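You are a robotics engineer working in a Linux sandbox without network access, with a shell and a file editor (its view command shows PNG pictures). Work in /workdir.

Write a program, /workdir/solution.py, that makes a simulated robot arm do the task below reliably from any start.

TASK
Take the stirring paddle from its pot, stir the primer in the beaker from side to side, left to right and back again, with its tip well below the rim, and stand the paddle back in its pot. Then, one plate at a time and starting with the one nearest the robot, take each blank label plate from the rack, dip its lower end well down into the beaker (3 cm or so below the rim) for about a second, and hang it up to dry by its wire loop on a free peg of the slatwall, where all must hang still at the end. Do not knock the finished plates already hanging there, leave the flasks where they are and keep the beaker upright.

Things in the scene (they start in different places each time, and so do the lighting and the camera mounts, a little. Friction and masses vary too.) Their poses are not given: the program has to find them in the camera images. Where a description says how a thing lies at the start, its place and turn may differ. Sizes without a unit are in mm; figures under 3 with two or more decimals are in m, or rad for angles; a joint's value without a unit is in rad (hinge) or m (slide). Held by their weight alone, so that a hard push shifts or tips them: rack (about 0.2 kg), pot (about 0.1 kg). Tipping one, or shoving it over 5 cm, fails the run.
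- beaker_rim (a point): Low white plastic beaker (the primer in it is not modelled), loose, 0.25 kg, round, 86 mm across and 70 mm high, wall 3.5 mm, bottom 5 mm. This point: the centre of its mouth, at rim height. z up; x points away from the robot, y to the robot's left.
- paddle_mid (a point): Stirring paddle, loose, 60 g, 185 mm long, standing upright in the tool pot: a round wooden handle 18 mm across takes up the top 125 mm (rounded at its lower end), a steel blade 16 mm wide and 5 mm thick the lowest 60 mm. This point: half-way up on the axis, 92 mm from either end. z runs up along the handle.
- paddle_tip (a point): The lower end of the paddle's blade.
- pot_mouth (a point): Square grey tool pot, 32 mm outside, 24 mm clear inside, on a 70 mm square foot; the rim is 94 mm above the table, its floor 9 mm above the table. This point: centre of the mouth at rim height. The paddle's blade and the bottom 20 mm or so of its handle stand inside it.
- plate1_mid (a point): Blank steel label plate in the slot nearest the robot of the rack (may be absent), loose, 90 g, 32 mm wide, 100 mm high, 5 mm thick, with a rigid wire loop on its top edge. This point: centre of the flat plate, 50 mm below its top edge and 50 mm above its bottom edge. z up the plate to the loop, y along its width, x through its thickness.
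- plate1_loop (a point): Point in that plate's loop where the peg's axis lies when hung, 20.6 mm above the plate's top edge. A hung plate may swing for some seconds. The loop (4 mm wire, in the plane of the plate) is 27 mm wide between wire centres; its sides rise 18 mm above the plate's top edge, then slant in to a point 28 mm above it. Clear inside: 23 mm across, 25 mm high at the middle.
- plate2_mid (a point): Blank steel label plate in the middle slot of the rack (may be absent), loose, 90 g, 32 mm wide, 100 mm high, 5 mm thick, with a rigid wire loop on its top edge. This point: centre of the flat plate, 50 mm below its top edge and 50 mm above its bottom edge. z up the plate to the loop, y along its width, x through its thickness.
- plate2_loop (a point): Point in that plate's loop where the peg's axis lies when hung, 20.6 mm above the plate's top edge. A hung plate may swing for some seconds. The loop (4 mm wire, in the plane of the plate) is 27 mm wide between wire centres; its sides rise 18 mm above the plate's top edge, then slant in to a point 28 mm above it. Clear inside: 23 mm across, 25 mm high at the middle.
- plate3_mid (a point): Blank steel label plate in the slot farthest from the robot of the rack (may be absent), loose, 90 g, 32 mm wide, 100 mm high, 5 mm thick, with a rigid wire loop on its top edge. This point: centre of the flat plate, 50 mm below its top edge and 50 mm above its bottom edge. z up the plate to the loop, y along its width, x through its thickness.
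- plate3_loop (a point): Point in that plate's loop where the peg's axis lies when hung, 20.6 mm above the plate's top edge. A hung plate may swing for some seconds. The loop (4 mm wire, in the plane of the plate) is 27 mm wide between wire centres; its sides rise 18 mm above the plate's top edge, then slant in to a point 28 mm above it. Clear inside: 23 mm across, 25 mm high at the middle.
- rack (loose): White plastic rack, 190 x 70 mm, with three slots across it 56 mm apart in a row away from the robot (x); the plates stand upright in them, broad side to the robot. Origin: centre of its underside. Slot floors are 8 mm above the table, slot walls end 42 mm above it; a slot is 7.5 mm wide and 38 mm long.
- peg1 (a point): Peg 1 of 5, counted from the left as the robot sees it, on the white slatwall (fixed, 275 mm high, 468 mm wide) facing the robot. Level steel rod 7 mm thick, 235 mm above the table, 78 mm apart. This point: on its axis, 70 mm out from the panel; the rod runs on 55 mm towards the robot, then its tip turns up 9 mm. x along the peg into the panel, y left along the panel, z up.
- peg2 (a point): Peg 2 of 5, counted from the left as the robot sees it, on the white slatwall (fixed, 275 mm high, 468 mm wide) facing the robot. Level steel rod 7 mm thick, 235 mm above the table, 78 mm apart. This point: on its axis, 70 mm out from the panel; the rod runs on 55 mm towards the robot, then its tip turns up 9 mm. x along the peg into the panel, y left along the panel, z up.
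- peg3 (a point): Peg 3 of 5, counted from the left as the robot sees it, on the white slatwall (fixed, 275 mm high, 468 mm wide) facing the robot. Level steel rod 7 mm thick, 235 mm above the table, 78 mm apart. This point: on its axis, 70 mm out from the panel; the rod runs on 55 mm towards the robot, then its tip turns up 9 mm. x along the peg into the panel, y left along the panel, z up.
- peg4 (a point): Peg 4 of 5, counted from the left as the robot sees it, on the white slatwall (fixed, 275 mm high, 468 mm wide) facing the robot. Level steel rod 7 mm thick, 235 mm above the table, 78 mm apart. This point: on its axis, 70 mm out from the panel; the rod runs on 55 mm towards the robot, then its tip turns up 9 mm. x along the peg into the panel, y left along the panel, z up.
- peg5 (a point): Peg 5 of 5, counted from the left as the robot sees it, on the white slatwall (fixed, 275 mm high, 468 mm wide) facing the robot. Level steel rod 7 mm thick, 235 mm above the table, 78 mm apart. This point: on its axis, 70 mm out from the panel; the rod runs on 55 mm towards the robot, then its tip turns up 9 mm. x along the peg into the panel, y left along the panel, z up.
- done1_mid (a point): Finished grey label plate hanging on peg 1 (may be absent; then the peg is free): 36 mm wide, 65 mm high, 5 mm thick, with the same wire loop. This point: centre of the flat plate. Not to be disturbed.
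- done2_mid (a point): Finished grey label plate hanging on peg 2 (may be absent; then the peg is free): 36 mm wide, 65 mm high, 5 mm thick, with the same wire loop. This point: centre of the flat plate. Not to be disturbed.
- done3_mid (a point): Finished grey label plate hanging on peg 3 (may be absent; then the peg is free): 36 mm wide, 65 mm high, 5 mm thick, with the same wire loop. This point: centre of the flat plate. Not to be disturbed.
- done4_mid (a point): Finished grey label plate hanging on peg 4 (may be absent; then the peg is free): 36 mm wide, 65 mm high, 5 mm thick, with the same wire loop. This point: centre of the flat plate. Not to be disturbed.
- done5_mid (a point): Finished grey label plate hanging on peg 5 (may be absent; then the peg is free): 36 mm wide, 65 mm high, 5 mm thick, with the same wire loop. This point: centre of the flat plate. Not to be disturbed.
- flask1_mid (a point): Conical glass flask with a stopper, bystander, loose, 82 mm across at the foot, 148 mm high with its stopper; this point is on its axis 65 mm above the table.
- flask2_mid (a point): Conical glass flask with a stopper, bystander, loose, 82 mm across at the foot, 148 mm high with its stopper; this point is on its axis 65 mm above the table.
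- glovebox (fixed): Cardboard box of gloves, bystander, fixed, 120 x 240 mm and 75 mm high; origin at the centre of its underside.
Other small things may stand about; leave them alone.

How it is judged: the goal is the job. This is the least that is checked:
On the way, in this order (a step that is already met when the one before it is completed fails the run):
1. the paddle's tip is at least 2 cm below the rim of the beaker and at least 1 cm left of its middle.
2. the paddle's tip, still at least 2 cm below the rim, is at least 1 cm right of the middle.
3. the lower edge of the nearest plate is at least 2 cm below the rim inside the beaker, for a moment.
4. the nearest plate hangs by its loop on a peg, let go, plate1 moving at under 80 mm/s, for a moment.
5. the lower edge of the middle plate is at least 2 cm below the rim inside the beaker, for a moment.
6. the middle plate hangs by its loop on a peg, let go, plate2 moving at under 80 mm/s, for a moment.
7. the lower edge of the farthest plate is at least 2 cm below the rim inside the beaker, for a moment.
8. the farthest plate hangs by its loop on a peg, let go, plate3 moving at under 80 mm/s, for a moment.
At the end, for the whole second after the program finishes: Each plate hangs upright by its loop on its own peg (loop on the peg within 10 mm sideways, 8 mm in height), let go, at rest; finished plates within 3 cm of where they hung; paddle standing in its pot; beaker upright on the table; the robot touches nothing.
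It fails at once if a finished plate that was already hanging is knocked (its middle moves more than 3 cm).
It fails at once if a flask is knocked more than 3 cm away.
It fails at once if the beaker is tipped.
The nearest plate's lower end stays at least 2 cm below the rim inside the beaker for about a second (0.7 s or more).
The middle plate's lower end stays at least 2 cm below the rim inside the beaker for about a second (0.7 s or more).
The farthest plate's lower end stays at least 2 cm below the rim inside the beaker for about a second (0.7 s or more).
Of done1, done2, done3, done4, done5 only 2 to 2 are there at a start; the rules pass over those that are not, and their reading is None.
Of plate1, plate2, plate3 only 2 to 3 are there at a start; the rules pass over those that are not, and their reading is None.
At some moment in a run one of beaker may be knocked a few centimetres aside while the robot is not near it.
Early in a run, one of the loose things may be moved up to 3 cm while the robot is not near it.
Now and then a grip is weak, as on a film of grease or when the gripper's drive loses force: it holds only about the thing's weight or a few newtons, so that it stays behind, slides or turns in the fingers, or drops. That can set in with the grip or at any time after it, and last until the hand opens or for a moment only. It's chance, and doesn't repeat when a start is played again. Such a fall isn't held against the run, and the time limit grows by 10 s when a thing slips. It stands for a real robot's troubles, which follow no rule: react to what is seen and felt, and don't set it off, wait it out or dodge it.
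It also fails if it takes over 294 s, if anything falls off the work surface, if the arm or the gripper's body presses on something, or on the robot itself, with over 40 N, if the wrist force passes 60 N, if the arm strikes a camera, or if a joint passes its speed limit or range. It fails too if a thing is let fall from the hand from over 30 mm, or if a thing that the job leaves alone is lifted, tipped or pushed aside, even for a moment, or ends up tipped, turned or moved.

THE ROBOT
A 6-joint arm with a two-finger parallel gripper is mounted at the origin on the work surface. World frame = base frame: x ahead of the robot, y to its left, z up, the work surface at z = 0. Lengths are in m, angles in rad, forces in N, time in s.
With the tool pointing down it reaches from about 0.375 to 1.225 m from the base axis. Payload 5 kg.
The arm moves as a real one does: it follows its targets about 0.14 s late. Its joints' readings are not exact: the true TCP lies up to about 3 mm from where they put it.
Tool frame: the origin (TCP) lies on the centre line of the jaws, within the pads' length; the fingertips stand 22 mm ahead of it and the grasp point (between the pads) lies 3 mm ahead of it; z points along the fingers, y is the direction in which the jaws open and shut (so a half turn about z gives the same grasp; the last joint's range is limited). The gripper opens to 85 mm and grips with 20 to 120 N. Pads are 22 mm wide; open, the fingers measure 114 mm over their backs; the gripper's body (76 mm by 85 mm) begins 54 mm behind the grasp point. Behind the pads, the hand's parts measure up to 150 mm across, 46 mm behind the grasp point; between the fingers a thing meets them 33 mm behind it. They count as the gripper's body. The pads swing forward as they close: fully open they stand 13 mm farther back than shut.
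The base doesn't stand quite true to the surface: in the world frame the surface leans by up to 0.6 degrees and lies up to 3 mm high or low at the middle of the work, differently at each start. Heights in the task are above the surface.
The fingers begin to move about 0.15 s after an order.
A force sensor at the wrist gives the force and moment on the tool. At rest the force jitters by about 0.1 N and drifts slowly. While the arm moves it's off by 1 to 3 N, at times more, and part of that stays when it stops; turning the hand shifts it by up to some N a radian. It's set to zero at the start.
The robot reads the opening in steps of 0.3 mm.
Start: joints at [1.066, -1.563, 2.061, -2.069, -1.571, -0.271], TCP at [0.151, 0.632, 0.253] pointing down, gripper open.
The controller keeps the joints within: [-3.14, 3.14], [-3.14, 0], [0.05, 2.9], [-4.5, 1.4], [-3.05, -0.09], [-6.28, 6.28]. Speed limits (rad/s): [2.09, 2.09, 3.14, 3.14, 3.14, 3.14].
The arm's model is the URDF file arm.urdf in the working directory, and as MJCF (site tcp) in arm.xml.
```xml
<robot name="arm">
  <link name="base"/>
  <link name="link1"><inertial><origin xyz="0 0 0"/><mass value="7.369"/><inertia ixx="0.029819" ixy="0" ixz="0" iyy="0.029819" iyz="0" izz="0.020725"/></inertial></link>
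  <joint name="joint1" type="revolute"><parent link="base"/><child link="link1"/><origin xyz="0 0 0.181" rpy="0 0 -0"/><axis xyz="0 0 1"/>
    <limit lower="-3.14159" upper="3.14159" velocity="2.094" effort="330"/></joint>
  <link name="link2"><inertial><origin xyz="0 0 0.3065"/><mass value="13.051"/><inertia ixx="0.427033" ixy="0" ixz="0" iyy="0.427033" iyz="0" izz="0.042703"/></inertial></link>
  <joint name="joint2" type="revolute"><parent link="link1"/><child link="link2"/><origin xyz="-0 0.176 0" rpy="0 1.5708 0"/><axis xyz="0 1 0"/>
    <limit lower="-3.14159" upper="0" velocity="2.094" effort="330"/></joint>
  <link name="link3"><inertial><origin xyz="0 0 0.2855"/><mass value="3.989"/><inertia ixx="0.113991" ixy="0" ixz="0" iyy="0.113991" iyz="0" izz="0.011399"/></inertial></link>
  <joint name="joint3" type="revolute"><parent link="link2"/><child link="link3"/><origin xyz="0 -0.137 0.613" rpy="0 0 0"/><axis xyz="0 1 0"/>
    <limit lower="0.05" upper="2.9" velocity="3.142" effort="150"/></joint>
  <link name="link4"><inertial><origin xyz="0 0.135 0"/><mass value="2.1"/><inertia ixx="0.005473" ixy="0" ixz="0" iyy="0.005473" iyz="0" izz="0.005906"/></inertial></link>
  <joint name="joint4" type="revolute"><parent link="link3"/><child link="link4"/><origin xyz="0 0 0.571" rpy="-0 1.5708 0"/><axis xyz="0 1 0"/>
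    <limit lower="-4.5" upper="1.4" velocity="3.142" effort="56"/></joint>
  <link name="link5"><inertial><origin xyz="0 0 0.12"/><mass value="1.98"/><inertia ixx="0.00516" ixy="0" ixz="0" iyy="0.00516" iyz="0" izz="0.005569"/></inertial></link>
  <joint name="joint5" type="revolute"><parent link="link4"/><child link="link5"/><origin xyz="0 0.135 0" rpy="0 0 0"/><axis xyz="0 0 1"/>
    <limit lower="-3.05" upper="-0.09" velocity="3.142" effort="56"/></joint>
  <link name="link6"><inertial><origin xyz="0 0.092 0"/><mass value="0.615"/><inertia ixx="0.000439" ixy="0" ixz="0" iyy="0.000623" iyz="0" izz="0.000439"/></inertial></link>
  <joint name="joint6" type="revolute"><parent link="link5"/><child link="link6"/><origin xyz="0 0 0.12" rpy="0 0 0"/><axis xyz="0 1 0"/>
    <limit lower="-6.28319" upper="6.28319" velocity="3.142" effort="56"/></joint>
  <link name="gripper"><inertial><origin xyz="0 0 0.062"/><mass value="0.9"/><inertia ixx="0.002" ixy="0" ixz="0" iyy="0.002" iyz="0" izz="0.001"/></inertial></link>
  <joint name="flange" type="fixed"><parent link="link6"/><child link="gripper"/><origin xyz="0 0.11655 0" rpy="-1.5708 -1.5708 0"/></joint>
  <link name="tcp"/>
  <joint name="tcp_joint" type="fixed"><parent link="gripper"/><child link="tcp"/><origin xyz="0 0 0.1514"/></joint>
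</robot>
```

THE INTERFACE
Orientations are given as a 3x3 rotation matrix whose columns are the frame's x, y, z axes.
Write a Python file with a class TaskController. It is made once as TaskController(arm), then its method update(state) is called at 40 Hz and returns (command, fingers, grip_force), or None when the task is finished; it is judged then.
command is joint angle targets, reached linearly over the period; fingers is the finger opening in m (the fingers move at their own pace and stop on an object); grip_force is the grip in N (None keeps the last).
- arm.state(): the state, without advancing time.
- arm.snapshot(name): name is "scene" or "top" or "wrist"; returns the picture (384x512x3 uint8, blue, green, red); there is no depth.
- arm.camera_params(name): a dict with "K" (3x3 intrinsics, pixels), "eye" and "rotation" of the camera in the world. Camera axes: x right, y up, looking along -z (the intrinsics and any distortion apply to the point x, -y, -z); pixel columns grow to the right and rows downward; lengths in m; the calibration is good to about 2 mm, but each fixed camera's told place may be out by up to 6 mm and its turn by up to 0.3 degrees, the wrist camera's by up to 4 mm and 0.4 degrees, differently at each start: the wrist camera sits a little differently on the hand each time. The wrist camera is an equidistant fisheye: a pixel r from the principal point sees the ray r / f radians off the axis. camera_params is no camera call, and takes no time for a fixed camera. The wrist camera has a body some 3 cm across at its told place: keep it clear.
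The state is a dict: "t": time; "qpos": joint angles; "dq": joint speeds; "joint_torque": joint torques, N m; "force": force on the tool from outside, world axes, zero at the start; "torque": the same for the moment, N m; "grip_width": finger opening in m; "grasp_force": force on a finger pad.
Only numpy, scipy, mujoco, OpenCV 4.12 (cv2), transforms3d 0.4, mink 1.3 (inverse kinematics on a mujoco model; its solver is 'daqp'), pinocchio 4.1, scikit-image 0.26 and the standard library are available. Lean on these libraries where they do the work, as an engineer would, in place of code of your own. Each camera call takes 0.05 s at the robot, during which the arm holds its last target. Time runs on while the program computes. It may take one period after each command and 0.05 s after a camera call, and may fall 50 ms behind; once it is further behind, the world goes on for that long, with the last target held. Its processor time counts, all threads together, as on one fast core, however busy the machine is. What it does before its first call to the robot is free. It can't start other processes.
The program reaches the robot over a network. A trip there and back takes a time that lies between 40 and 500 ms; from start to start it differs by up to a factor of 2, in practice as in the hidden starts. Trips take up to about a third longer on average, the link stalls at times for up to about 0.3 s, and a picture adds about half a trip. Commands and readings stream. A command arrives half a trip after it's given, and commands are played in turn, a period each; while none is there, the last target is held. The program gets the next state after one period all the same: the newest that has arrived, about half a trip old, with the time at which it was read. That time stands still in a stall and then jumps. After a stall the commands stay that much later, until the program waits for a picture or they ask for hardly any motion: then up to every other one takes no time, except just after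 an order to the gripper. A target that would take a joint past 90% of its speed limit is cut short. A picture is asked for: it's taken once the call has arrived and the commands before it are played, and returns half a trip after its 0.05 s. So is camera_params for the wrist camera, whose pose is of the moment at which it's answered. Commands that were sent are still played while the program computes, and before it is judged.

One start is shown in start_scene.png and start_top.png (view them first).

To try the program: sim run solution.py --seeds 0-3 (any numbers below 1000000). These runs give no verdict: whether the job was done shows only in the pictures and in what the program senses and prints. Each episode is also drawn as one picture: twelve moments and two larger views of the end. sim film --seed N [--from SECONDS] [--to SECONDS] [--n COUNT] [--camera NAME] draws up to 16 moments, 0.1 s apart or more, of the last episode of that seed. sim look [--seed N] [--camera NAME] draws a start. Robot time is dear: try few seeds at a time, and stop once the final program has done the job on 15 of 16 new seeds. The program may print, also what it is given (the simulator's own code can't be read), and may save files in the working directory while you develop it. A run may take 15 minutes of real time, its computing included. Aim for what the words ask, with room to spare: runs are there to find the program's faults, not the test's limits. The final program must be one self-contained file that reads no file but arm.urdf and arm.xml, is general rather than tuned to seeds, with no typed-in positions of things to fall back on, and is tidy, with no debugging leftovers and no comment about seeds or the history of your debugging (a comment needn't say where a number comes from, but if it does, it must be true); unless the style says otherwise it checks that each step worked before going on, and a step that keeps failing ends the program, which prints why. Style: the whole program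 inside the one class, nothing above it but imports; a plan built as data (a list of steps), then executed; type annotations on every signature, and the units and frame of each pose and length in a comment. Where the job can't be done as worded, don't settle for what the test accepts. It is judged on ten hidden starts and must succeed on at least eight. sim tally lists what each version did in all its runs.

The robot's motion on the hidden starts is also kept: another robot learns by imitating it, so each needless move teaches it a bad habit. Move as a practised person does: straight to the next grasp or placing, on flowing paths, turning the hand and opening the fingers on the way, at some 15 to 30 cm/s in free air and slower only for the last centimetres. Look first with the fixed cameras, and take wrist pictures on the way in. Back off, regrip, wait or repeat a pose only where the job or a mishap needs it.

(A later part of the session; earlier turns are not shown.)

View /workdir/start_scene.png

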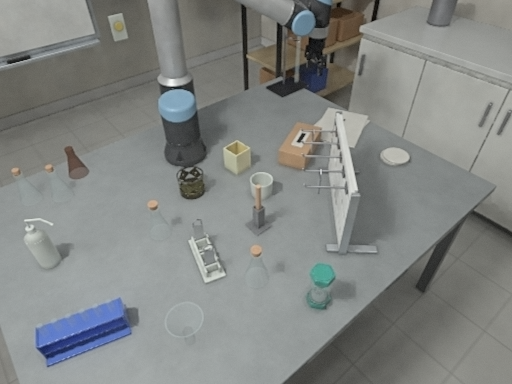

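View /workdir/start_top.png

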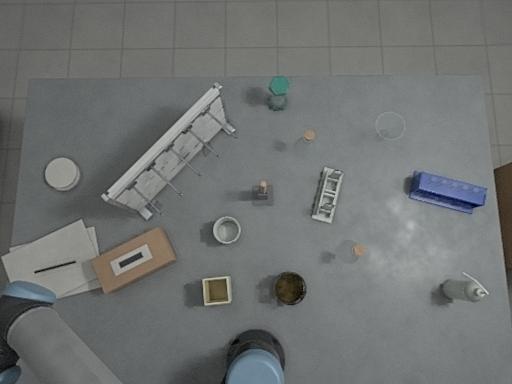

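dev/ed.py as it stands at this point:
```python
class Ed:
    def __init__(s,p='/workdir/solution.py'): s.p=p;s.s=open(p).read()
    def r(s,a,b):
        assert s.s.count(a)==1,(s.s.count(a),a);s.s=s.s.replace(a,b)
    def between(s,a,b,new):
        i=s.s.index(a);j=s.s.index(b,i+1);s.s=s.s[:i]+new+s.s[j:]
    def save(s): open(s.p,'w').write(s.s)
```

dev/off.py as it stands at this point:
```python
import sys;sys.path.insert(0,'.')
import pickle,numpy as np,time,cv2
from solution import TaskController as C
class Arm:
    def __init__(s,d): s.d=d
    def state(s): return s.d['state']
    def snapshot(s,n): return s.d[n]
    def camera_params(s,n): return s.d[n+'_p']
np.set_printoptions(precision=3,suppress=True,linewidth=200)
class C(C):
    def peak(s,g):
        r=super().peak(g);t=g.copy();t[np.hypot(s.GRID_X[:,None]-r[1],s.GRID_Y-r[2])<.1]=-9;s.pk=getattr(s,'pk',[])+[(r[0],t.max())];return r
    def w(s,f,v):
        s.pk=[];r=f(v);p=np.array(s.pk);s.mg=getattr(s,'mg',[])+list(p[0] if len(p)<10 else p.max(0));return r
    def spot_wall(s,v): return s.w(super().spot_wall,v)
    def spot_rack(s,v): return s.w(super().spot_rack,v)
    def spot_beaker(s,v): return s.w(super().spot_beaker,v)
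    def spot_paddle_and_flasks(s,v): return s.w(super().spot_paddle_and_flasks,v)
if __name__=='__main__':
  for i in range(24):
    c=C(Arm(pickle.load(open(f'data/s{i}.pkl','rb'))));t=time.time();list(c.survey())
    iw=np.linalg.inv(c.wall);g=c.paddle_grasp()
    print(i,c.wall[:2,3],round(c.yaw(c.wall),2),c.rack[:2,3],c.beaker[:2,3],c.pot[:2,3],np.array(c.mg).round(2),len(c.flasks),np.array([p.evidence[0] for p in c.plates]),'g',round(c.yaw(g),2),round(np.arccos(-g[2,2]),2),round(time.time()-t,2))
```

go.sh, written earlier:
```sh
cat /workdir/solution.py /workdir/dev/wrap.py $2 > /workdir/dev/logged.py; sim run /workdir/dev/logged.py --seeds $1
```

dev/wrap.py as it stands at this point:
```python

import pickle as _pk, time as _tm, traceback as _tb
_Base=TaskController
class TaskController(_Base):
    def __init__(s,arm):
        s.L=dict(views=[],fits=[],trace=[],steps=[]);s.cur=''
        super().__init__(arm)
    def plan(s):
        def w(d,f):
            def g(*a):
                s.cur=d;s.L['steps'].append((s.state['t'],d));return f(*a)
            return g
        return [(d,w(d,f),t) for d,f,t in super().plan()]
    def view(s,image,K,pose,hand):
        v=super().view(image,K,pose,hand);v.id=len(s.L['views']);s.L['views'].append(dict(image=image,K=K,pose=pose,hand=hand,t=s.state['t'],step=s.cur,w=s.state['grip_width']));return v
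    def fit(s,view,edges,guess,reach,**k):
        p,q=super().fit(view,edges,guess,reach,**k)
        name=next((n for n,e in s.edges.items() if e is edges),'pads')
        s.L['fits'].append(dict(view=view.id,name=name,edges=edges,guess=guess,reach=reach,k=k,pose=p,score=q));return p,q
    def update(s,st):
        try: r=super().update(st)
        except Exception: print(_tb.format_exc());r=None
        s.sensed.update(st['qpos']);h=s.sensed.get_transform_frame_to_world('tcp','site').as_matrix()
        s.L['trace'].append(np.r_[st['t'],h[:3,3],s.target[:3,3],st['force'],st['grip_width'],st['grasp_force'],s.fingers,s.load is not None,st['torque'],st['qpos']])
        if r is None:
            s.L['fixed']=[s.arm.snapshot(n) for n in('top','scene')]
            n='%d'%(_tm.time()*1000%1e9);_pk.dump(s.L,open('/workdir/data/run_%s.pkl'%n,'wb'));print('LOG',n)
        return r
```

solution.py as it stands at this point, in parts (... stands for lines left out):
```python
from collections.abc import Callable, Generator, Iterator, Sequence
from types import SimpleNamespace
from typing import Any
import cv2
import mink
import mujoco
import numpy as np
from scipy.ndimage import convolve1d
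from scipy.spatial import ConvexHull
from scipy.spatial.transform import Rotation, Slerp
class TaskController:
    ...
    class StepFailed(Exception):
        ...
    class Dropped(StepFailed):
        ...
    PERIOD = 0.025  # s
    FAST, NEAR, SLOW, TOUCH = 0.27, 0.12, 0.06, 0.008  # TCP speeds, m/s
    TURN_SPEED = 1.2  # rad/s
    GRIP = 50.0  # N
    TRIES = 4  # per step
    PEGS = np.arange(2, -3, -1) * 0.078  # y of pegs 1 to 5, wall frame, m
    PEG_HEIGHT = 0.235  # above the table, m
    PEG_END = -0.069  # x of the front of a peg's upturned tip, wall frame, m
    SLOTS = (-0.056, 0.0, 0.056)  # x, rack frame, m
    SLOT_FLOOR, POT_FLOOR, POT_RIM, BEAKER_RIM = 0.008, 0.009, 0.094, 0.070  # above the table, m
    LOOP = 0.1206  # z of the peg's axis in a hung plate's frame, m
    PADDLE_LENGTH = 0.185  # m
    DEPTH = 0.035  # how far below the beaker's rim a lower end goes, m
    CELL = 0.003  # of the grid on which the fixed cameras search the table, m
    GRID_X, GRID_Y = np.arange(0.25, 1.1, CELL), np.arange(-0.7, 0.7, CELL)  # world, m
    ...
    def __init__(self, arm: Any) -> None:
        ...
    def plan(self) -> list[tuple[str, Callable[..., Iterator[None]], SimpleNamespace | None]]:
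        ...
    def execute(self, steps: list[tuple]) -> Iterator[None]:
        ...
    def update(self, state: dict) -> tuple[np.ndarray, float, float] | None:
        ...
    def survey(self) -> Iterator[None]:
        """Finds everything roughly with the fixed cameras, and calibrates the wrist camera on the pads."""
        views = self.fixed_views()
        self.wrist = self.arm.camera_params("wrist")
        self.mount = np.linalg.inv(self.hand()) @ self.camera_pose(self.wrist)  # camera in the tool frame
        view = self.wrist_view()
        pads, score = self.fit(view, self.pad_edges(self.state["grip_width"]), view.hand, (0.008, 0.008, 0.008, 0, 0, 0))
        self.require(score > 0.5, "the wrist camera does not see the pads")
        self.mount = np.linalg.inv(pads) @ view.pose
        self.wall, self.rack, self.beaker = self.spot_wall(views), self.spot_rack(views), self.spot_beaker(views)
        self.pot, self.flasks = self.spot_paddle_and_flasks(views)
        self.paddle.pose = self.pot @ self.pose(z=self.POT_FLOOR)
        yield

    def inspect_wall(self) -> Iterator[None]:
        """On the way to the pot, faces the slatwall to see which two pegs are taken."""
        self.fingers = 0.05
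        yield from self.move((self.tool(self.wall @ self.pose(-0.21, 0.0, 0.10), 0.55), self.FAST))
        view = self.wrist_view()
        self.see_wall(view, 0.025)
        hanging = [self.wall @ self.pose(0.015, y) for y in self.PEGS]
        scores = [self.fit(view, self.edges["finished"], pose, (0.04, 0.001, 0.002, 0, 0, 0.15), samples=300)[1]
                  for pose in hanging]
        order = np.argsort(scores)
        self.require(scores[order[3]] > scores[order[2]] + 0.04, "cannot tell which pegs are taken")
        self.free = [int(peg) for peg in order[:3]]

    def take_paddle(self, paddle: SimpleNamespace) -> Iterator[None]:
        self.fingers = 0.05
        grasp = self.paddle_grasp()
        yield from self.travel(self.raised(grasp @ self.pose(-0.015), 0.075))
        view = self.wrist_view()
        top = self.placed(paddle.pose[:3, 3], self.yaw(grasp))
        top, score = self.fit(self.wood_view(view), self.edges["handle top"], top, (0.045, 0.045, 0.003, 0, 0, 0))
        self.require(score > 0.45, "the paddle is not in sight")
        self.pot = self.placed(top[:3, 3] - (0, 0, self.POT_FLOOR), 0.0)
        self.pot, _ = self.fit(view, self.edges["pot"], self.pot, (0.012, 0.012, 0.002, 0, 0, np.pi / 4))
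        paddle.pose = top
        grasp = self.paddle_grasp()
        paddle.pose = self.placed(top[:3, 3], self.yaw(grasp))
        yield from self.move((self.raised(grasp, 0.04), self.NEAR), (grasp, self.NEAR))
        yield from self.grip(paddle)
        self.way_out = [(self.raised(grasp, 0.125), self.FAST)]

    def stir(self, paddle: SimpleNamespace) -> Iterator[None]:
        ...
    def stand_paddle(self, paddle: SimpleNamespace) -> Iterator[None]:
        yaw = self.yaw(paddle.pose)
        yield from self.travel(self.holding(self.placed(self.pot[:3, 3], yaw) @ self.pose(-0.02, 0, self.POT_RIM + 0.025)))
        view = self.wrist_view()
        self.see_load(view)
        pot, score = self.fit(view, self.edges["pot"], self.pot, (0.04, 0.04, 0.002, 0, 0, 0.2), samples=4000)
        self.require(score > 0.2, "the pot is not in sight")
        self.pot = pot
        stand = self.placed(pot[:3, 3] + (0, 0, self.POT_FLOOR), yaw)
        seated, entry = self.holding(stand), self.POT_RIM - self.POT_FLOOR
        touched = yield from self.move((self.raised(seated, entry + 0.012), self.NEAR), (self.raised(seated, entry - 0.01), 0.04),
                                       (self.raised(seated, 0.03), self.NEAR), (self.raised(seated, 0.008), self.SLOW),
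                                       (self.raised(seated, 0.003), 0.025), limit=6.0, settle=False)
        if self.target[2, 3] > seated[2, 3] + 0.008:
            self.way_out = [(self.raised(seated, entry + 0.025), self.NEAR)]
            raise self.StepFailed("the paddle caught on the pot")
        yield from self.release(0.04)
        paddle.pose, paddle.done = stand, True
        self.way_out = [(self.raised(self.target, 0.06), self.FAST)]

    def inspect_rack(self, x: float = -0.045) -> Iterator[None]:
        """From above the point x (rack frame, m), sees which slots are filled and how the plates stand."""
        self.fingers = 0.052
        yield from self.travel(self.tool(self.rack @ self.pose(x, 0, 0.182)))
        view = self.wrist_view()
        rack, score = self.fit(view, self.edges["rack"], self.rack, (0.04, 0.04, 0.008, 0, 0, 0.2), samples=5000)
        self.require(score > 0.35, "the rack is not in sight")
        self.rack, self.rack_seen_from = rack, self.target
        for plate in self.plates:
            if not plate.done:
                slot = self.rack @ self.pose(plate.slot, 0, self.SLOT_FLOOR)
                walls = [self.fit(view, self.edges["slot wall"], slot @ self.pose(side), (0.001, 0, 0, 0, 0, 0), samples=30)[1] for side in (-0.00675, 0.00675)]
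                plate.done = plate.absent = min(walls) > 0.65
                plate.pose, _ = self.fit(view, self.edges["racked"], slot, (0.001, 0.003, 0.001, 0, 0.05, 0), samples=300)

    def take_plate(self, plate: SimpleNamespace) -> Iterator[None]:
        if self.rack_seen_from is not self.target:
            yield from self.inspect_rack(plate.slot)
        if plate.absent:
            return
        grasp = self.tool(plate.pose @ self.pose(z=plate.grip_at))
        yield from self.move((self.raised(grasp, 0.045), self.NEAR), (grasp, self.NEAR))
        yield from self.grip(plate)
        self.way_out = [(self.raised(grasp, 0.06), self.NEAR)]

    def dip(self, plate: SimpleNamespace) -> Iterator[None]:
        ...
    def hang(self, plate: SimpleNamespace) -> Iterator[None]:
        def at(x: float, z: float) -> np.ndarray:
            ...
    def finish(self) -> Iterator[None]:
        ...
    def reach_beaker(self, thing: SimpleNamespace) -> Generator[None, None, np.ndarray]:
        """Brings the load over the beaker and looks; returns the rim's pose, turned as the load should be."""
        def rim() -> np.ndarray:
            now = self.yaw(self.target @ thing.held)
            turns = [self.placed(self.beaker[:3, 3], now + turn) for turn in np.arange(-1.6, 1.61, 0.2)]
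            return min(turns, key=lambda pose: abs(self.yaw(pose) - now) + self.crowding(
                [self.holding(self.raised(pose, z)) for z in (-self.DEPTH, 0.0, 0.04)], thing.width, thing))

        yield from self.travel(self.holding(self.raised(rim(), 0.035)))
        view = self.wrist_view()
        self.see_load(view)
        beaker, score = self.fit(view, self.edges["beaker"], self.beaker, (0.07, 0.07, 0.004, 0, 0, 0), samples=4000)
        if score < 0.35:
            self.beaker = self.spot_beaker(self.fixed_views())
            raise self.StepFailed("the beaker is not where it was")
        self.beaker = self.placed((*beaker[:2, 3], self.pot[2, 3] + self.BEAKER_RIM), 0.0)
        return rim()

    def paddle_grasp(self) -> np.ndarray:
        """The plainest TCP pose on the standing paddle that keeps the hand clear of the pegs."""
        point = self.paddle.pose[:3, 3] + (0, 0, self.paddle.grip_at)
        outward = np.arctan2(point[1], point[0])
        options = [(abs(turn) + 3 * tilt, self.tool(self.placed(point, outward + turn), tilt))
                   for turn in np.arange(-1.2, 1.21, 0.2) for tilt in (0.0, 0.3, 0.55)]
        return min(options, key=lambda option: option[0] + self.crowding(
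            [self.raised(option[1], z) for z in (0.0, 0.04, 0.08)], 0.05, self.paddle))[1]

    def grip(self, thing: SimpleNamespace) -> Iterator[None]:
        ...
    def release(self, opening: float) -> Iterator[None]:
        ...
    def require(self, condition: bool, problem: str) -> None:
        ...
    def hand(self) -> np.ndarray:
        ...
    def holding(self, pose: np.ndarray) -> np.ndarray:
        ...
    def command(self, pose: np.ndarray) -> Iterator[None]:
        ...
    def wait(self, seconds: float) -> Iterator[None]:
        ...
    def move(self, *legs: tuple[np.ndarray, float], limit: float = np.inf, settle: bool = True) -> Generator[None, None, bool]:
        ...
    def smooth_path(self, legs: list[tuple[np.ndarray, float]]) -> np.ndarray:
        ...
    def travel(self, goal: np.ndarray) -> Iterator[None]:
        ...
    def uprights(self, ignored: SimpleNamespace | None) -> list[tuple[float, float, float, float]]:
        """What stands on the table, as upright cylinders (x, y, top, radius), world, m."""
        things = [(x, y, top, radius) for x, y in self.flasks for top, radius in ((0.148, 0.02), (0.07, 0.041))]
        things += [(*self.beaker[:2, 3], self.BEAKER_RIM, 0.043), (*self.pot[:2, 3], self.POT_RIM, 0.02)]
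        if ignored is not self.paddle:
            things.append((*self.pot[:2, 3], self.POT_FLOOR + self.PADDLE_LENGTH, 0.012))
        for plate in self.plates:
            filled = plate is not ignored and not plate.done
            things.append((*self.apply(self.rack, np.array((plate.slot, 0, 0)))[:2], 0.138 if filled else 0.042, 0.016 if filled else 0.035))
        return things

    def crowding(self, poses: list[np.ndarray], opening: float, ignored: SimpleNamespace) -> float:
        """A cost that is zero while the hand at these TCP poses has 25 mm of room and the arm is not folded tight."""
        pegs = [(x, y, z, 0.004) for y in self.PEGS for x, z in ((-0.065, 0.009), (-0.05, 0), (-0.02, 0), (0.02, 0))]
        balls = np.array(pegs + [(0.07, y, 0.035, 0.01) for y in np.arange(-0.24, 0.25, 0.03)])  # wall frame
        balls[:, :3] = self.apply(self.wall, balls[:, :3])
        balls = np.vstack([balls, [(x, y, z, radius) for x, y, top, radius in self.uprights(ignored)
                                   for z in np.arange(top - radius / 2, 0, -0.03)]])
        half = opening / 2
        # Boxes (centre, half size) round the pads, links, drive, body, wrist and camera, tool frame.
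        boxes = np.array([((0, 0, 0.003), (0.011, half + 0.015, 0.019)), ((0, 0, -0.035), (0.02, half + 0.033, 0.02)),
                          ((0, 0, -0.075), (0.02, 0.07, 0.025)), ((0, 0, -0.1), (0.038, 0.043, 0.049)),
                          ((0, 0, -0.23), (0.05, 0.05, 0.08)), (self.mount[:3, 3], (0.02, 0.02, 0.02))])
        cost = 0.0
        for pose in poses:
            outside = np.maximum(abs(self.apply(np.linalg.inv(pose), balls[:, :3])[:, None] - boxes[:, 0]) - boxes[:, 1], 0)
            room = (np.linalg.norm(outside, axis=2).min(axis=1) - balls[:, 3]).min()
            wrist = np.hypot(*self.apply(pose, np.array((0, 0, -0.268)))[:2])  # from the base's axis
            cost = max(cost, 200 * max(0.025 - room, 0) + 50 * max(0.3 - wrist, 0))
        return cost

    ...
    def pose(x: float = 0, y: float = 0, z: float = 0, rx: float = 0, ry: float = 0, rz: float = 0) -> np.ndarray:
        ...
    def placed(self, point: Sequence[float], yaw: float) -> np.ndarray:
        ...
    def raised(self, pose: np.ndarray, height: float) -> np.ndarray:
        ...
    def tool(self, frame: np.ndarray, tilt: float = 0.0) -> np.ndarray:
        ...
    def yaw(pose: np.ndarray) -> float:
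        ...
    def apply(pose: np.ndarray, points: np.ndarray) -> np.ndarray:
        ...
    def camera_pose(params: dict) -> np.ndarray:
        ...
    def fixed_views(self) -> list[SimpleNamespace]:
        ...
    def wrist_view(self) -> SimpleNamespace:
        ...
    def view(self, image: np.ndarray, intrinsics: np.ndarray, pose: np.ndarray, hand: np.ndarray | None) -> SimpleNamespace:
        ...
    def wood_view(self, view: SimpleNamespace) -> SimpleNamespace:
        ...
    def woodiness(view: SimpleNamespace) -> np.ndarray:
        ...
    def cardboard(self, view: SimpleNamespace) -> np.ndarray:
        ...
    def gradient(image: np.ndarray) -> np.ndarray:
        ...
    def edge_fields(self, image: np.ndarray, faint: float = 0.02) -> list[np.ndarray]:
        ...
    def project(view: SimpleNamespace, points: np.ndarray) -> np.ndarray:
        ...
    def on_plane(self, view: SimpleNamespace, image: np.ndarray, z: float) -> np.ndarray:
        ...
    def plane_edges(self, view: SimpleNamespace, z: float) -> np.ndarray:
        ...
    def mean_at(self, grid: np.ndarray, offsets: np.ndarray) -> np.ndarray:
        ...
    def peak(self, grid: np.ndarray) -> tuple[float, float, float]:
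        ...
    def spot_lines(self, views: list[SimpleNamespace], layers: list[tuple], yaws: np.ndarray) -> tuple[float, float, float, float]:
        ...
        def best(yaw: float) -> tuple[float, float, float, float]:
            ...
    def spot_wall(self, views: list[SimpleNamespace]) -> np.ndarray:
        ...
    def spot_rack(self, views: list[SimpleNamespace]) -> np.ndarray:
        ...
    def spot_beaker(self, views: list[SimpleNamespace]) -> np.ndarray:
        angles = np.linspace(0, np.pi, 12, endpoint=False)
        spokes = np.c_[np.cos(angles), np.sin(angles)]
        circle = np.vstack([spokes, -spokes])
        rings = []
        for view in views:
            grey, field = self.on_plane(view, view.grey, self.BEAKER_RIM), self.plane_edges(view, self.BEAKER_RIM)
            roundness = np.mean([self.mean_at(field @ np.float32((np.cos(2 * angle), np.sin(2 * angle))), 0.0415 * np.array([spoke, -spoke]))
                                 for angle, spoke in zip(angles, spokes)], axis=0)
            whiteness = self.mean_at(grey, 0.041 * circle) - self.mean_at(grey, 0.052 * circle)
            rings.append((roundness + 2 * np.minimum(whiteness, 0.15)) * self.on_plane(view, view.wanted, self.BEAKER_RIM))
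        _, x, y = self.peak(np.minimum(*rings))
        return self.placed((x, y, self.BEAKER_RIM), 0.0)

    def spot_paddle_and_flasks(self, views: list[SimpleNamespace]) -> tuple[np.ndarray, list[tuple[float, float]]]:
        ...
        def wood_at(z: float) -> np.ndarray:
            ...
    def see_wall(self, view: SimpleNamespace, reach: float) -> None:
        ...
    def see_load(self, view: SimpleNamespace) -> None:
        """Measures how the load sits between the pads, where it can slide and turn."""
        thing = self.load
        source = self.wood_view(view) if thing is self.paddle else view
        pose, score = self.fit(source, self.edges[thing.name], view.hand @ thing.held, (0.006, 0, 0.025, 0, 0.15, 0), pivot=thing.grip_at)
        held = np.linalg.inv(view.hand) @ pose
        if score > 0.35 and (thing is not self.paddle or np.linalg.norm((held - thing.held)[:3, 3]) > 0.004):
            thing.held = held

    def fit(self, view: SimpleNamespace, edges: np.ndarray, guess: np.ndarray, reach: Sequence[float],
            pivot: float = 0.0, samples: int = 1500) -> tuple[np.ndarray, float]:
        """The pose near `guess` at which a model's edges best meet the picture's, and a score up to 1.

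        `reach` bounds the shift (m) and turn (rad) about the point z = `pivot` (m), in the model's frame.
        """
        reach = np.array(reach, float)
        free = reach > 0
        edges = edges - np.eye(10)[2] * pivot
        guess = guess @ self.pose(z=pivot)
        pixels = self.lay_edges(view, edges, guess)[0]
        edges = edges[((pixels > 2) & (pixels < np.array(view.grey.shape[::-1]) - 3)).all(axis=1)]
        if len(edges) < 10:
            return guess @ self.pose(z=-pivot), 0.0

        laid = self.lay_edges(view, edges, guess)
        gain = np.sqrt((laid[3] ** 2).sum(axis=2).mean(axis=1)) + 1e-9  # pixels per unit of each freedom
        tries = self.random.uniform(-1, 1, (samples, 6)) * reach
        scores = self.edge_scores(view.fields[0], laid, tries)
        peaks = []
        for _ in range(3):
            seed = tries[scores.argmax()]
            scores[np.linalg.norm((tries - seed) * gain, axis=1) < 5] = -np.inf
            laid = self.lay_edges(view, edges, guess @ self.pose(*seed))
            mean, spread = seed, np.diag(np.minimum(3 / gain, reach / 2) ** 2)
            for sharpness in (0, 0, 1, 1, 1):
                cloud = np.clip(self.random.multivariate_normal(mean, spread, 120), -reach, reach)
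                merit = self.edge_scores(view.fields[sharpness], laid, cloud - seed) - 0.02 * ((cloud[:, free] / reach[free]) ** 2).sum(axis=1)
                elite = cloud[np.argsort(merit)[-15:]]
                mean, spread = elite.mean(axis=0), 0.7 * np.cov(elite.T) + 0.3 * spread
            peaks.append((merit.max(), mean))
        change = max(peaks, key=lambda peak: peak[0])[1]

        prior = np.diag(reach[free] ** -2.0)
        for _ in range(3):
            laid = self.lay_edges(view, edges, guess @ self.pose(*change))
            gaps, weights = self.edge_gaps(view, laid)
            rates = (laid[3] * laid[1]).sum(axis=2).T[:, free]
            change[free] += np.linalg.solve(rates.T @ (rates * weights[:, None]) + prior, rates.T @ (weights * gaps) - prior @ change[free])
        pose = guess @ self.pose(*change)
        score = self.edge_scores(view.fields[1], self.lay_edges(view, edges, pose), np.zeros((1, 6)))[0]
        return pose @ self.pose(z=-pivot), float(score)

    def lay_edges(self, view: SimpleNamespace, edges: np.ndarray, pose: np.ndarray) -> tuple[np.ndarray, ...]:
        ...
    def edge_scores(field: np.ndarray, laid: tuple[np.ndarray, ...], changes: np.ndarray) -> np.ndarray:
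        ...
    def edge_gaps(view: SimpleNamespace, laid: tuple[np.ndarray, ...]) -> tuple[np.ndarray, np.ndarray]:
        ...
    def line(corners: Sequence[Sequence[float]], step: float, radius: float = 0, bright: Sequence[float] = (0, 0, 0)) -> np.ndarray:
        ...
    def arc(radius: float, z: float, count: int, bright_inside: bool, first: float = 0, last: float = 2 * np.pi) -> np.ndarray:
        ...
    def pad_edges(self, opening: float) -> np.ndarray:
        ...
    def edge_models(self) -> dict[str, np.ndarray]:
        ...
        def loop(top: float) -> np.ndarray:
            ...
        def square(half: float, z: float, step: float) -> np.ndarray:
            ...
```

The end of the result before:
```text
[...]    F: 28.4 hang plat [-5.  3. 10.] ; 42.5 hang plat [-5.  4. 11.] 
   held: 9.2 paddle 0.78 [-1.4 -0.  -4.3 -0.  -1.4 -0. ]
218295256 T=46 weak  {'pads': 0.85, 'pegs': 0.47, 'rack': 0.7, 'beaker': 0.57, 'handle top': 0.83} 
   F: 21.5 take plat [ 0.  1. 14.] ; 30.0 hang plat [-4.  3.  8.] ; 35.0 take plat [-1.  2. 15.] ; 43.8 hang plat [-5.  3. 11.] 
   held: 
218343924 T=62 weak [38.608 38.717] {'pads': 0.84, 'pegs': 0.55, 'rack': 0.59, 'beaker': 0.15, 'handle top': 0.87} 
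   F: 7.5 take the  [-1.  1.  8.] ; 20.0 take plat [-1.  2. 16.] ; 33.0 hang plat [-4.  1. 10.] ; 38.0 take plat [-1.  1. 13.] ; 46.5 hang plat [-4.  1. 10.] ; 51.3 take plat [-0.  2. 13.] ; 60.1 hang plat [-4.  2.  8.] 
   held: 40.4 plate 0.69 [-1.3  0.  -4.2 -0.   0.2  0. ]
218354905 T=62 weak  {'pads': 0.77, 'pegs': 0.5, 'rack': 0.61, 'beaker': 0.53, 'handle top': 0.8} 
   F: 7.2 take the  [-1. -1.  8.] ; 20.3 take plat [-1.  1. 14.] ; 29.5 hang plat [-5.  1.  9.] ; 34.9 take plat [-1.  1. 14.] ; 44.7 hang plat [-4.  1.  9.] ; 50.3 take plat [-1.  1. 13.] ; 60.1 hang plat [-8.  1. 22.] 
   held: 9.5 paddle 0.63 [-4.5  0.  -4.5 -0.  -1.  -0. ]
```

```bash
cd /workdir; python dev/an.py 218233901 20 31 | grep plate; cp pics/p.png pics/p1.png; python - <<'E'
import pickle,numpy as np
np.set_printoptions(precision=2,suppress=True,linewidth=200)
for n,a,b in((218233901,23.2,23.6),(218343924,38.4,38.9)):
  T=np.array(pickle.load(open(f'data/run_{n}.pkl','rb'))['trace']);print(T[(T[:,0]>a)&(T[:,0]<b)][:,[0,3,7,8,9,10,11]]*[1,1e3,1,1,1,1e3,1])
E
```

View /workdir/pics/p1.png

```text
8 23.6 dip plate 1 plate 0.59 [-2.3  0.  -1.8  0.  -0.3  0. ] [448.4  46.  101.9]
8 23.6 dip plate 1 beaker 0.67 [ 0.2 -0.   4.7  0.   0.   0. ] [450.3  45.6  73.5]
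9 27.2 hang plate 1 pegs 0.49 [-4.5  1.4 -2.5  0.   0.  -0.4] [601.  164.9 234.9]
9 27.2 hang plate 1 plate 0.65 [ 1.4 -0.   1.5  0.   0.4 -0. ] [584.2  51.7 134. ]
10 30.1 hang plate 1 plate 0.44 [1.4 0.6 1.5 0.4 0.2 0. ] [644.9 102.8 113.3]
[[ 23.23 204.51   0.86   0.31  -0.62  30.58  49.45]
 [ 23.25 204.82   0.06   0.67  -1.18  30.58  49.45]
 [ 23.27 205.08  -0.29   1.13  -1.25  30.58  49.45]
 [ 23.29 205.23  -1.23   0.66  -0.54  30.58  49.44]
 [ 23.32 205.47  -0.31   1.02  -0.84  30.58  49.44]
 [ 23.35 205.6    0.02   0.76  -0.31  31.12  27.8 ]
 [ 23.38 205.71  -0.37   1.24  -0.5   31.12  25.93]
 [ 23.39 205.77  -0.2    0.96  -0.86  31.39  23.33]
 [ 23.43 205.87  -0.32  -0.06  -0.63  31.39  22.44]
 [ 23.45 205.9   -0.24  -0.19  -0.44  31.39  22.33]
 [ 23.48 205.92  -0.25  -0.04  -0.72  31.39  22.15]
 [ 23.49 205.94  -0.33  -0.45  -0.65  31.39  22.11]
 [ 23.52 205.95  -0.59  -0.31  -0.67  31.39  22.08]]
[[ 38.42 111.87  -0.34  -0.45  -1.42  30.58  49.41]
 [ 38.44 113.03  -0.53  -0.43  -1.19  30.58  49.41]
 [ 38.47 114.42  -0.01  -0.31  -1.38  30.58  49.41]
 [ 38.49 116.05  -0.06  -0.14  -2.02  30.58  49.41]
 [ 38.51 117.27  -0.09  -0.1   -2.04  30.58  49.41]
 [ 38.53 119.27   0.08  -0.71  -1.56  30.3   49.88]
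 [ 38.57 122.26   0.67  -0.72  -2.22  30.3   49.74]
 [ 38.58 123.87   0.51  -0.57  -1.6   30.3   49.74]
 [ 38.61 126.4    0.79  -0.39  -1.19  31.12  26.26]
 [ 38.64 129.98   0.01  -1.58  -0.44  31.67   8.9 ]
 [ 38.67 132.76   1.25  -0.46  -0.26  31.67   7.64]
 [ 38.69 135.62   0.76  -1.3    0.4   31.67   6.61]
 [ 38.72 138.51   0.54  -0.09  -0.21  31.67   6.09]
 [ 38.74 141.43   1.44  -1.41  -0.53  30.3   52.28]
 [ 38.76 143.38   1.29  -1.05  -0.39  30.3   52.2 ]
 [ 38.79 147.27   0.33  -0.65  -1.17  30.3   52.2 ]
 [ 38.82 150.16   1.21  -0.74  -0.47  30.3   52.2 ]
 [ 38.83 152.05   1.71  -0.39  -0.61  30.3   52.2 ]
 [ 38.87 155.74   0.28  -1.5   -0.65  30.3   52.21]
 [ 38.89 158.4   -0.05  -0.82  -0.65  30.3   52.21]]
```

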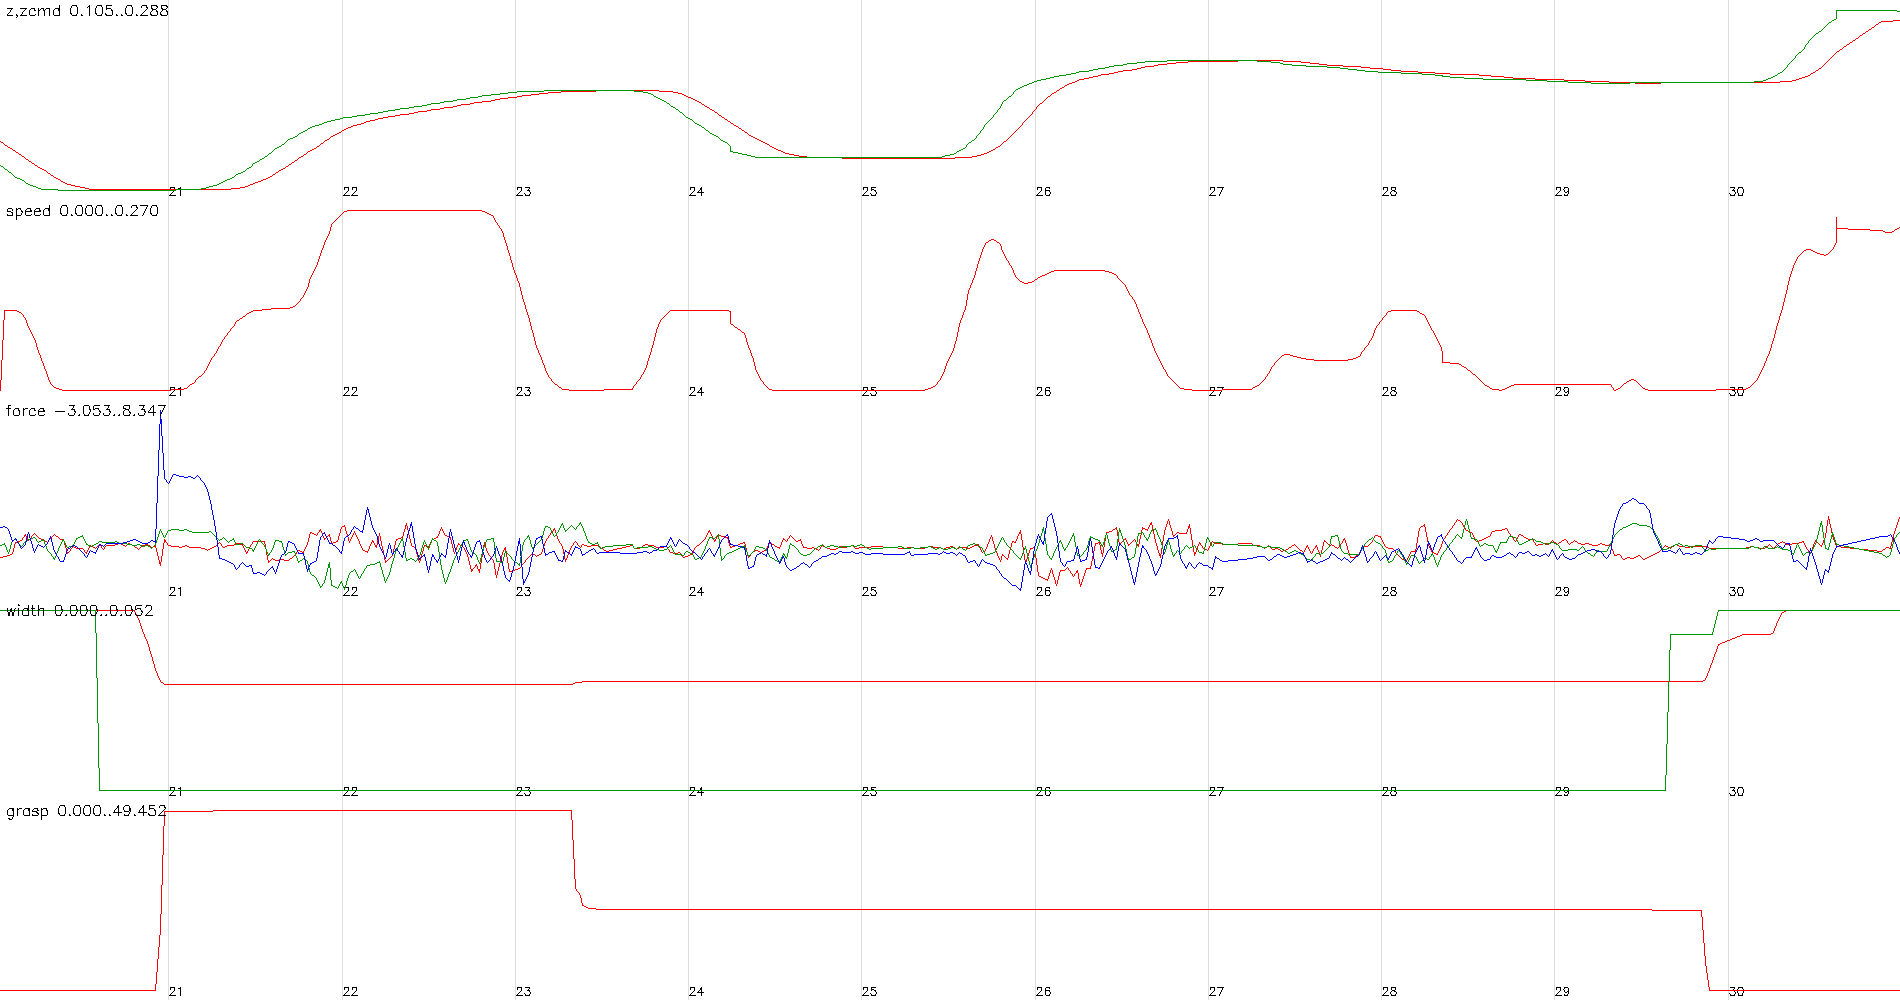

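```bash
cd /workdir/dev; python - <<'E'
from ed import Ed
e=Ed()
# coarse robustness
e.r('''        self.wall, self.rack, self.beaker = self.spot_wall(views), self.spot_rack(views), self.spot_beaker(views)
        self.pot, self.flasks = self.spot_paddle_and_flasks(views)
''','''        self.wall = self.spot_wall(views)
        self.pot, self.flasks = self.spot_paddle_and_flasks(views)
        panel = self.apply(self.wall, np.array([(x, y, z) for x in (0.06, 0.1) for y in (-0.24, 0.24) for z in (-0.235, 0.04)]))
        for view in views:
            cv2.fillConvexPoly(view.wanted, cv2.convexHull(np.int32(self.project(view, panel))), 0.0)
            view.wanted *= cv2.blur(self.woodiness(view), (3, 3)) > -0.3  # nothing blue
        self.rack, self.beaker = self.spot_rack(views), self.spot_beaker(views)
''')
e.r('''        _, x, y = self.peak(np.minimum(*rings))
''','''        reachable = np.hypot(self.GRID_X[:, None], self.GRID_Y) > 0.35
        score, x, y = self.peak((np.minimum(*rings) + np.mean(rings, axis=0)) * reachable)
        self.require(score > 0.7, "the beaker is not in sight")
''')
# slots
e.between("        for plate in self.plates:\n            if not plate.done:\n                slot","    def take_plate",'''        waiting = [plate for plate in self.plates if not plate.done]
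        bareness = []  # a plate hides one of its slot's two white walls
        for plate in waiting:
            slot = self.rack @ self.pose(plate.slot, 0, self.SLOT_FLOOR)
            bareness.append(min(self.score(view, self.edges["slot wall"], slot @ self.pose(x)) for x in (-0.00675, 0.00675)))
            plate.pose, _ = self.fit(view, self.edges["racked"], slot, (0.001, 0.003, 0.001, 0, 0.04, 0), samples=300)
        if max(bareness) > 0.6 and not any(plate.absent for plate in self.plates):
            plate = waiting[np.argmax(bareness)]
            plate.done = plate.absent = True

''')
e.r('''        score = self.edge_scores(view.fields[1], self.lay_edges(view, edges, pose), np.zeros((1, 6)))[0]
        return pose @ self.pose(z=-pivot), float(score)
''','''        return pose @ self.pose(z=-pivot), self.score(view, edges, pose)

    def score(self, view: SimpleNamespace, edges: np.ndarray, pose: np.ndarray) -> float:
        return float(self.edge_scores(view.fields[1], self.lay_edges(view, edges, pose), np.zeros((1, 6)))[0])
''')
# beaker
e.between("        yield from self.travel(self.holding(self.raised(rim(), 0.035)))","        self.beaker = self.placed((*beaker",'''        for short in (0.025, 0.09):  # the load hides what is under and behind it
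            yield from self.travel(self.holding(rim() @ self.pose(-short, 0, 0.02 + short)))
            view = self.wrist_view()
            self.see_load(view)
            reach = 0.05 + short
            beaker, score = self.fit(view, self.edges["beaker"], self.beaker, (reach, reach, 0.004, 0, 0, 0), samples=5000)
            if score > 0.32:
                break
        self.require(score > 0.32, "the beaker is not in sight")
''')
e.between("        pose, score = self.fit(source","    def fit(",'''        edges, gripped = self.edges[thing.name], view.hand @ thing.held
        steady, steady_score = self.fit(source, edges, gripped, (0.003, 0, 0.004, 0, 0.03, 0), thing.grip_at, 300)
        slid, slid_score = self.fit(source, edges, gripped @ self.pose(z=-0.013), (0.008, 0, 0.023, 0, 0.25, 0), thing.grip_at, 3000)
        if slid_score > steady_score + 0.08:
            thing.held = np.linalg.inv(view.hand) @ slid
        elif thing is not self.paddle:
            thing.held = np.linalg.inv(view.hand) @ steady

''')
# clearance
e.between("        cost = 0.0\n","    # ------",'''        room, wrist = np.inf, np.inf
        for pose in poses:
            beyond = abs(self.apply(np.linalg.inv(pose), balls[:, :3])[:, None] - boxes[:, 0]) - boxes[:, 1]
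            gaps = np.linalg.norm(np.maximum(beyond, 0), axis=2) + np.minimum(beyond.max(axis=2), 0)
            room = min(room, (gaps.min(axis=1) - balls[:, 3]).min())
            wrist = min(wrist, np.hypot(*self.apply(pose, np.array((0, 0, -0.268)))[:2]))  # from the base's axis
        return 100 * max(0.025 - room, 0) + 2000 * max(0.008 - room, 0) + 30 * max(0.3 - wrist, 0) + 500 * max(0.23 - wrist, 0)

''')
e.r("for tilt in (0.0, 0.3, 0.55)]","for tilt in (0.0, 0.3, 0.55, 0.8)]")
e.r("for z in (0.0, 0.04, 0.08)], 0.05, self.paddle))[1]","for z in (0.0, 0.03, 0.06, 0.09)], 0.04, self.paddle))[1]")
e.r("        self.fingers = 0.05\n        grasp","        self.fingers = 0.04\n        grasp")
e.r("        self.fingers = 0.05\n        yield","        self.fingers = 0.04\n        yield")
e.r("self.POT_RIM + 0.025)))","self.POT_RIM + 0.04)))")
e.r("< 0.0006)","< 0.002)")
e.r("(self.raised(grasp, 0.06), self.NEAR)]","(self.raised(grasp, 0.07), self.NEAR)]")
e.save()
e=Ed('wrap.py')
e.r("def fit(s,view,edges,guess,reach,**k):","def fit(s,view,edges,guess,reach,pivot=0.,samples=1500):\n        k=dict(pivot=pivot,samples=samples)")
e.r("s.cur=''","s.cur='';s.n='%d'%(_tm.time()*1000%1e9);s.nv=0;print('LOG',s.n)")
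e.r("n='%d'%(_tm.time()*1000%1e9);_pk.dump(s.L,open('/workdir/data/run_%s.pkl'%n,'wb'));print('LOG',n)","\n        if r is None or len(s.L['views'])>s.nv:\n            s.nv=len(s.L['views']);_pk.dump(s.L,open('/workdir/data/run_%s.pkl'%s.n,'wb'))")
e.save()
E
cd ..; python dev/off.py; sh dev/go.sh 8
```

```text
seed 8: ran (53.23 s, 0.79 s of it while the program computed)
  peaks (forces smoothed over 0.04 s; joint_speed as a share of its limit): {'wrist_N': 12.78, 'joint_speed': 0.45}
  printed:
    LOG 218663485
    34.6 s: could not dip plate 3: the plate slipped out of the fingers
    37.7 s: could not dip plate 3: the plate slipped out of the fingers
    51.7 s: done, 2 plates hung.
seed 8 drawn, picture: /workdir/pics/film_38_8.png
1 run
Traceback (most recent call last):
  File "/workdir/dev/off.py", line 23, in <module>
    print(i,c.wall[:2,3],round(c.yaw(c.wall),2),c.rack[:2,3],c.beaker[:2,3],c.pot[:2,3],np.array(c.mg).round(2),len(c.flasks),np.array([p.evidence[0] for p in c.plates]),'g',round(c.yaw(g),2),round(np.arccos(-g[2,2]),2),round(time.time()-t,2))
                                                                                                                                        ^^^^^^^^^^
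AttributeError: 'types.SimpleNamespace' object has no attribute 'evidence'
```

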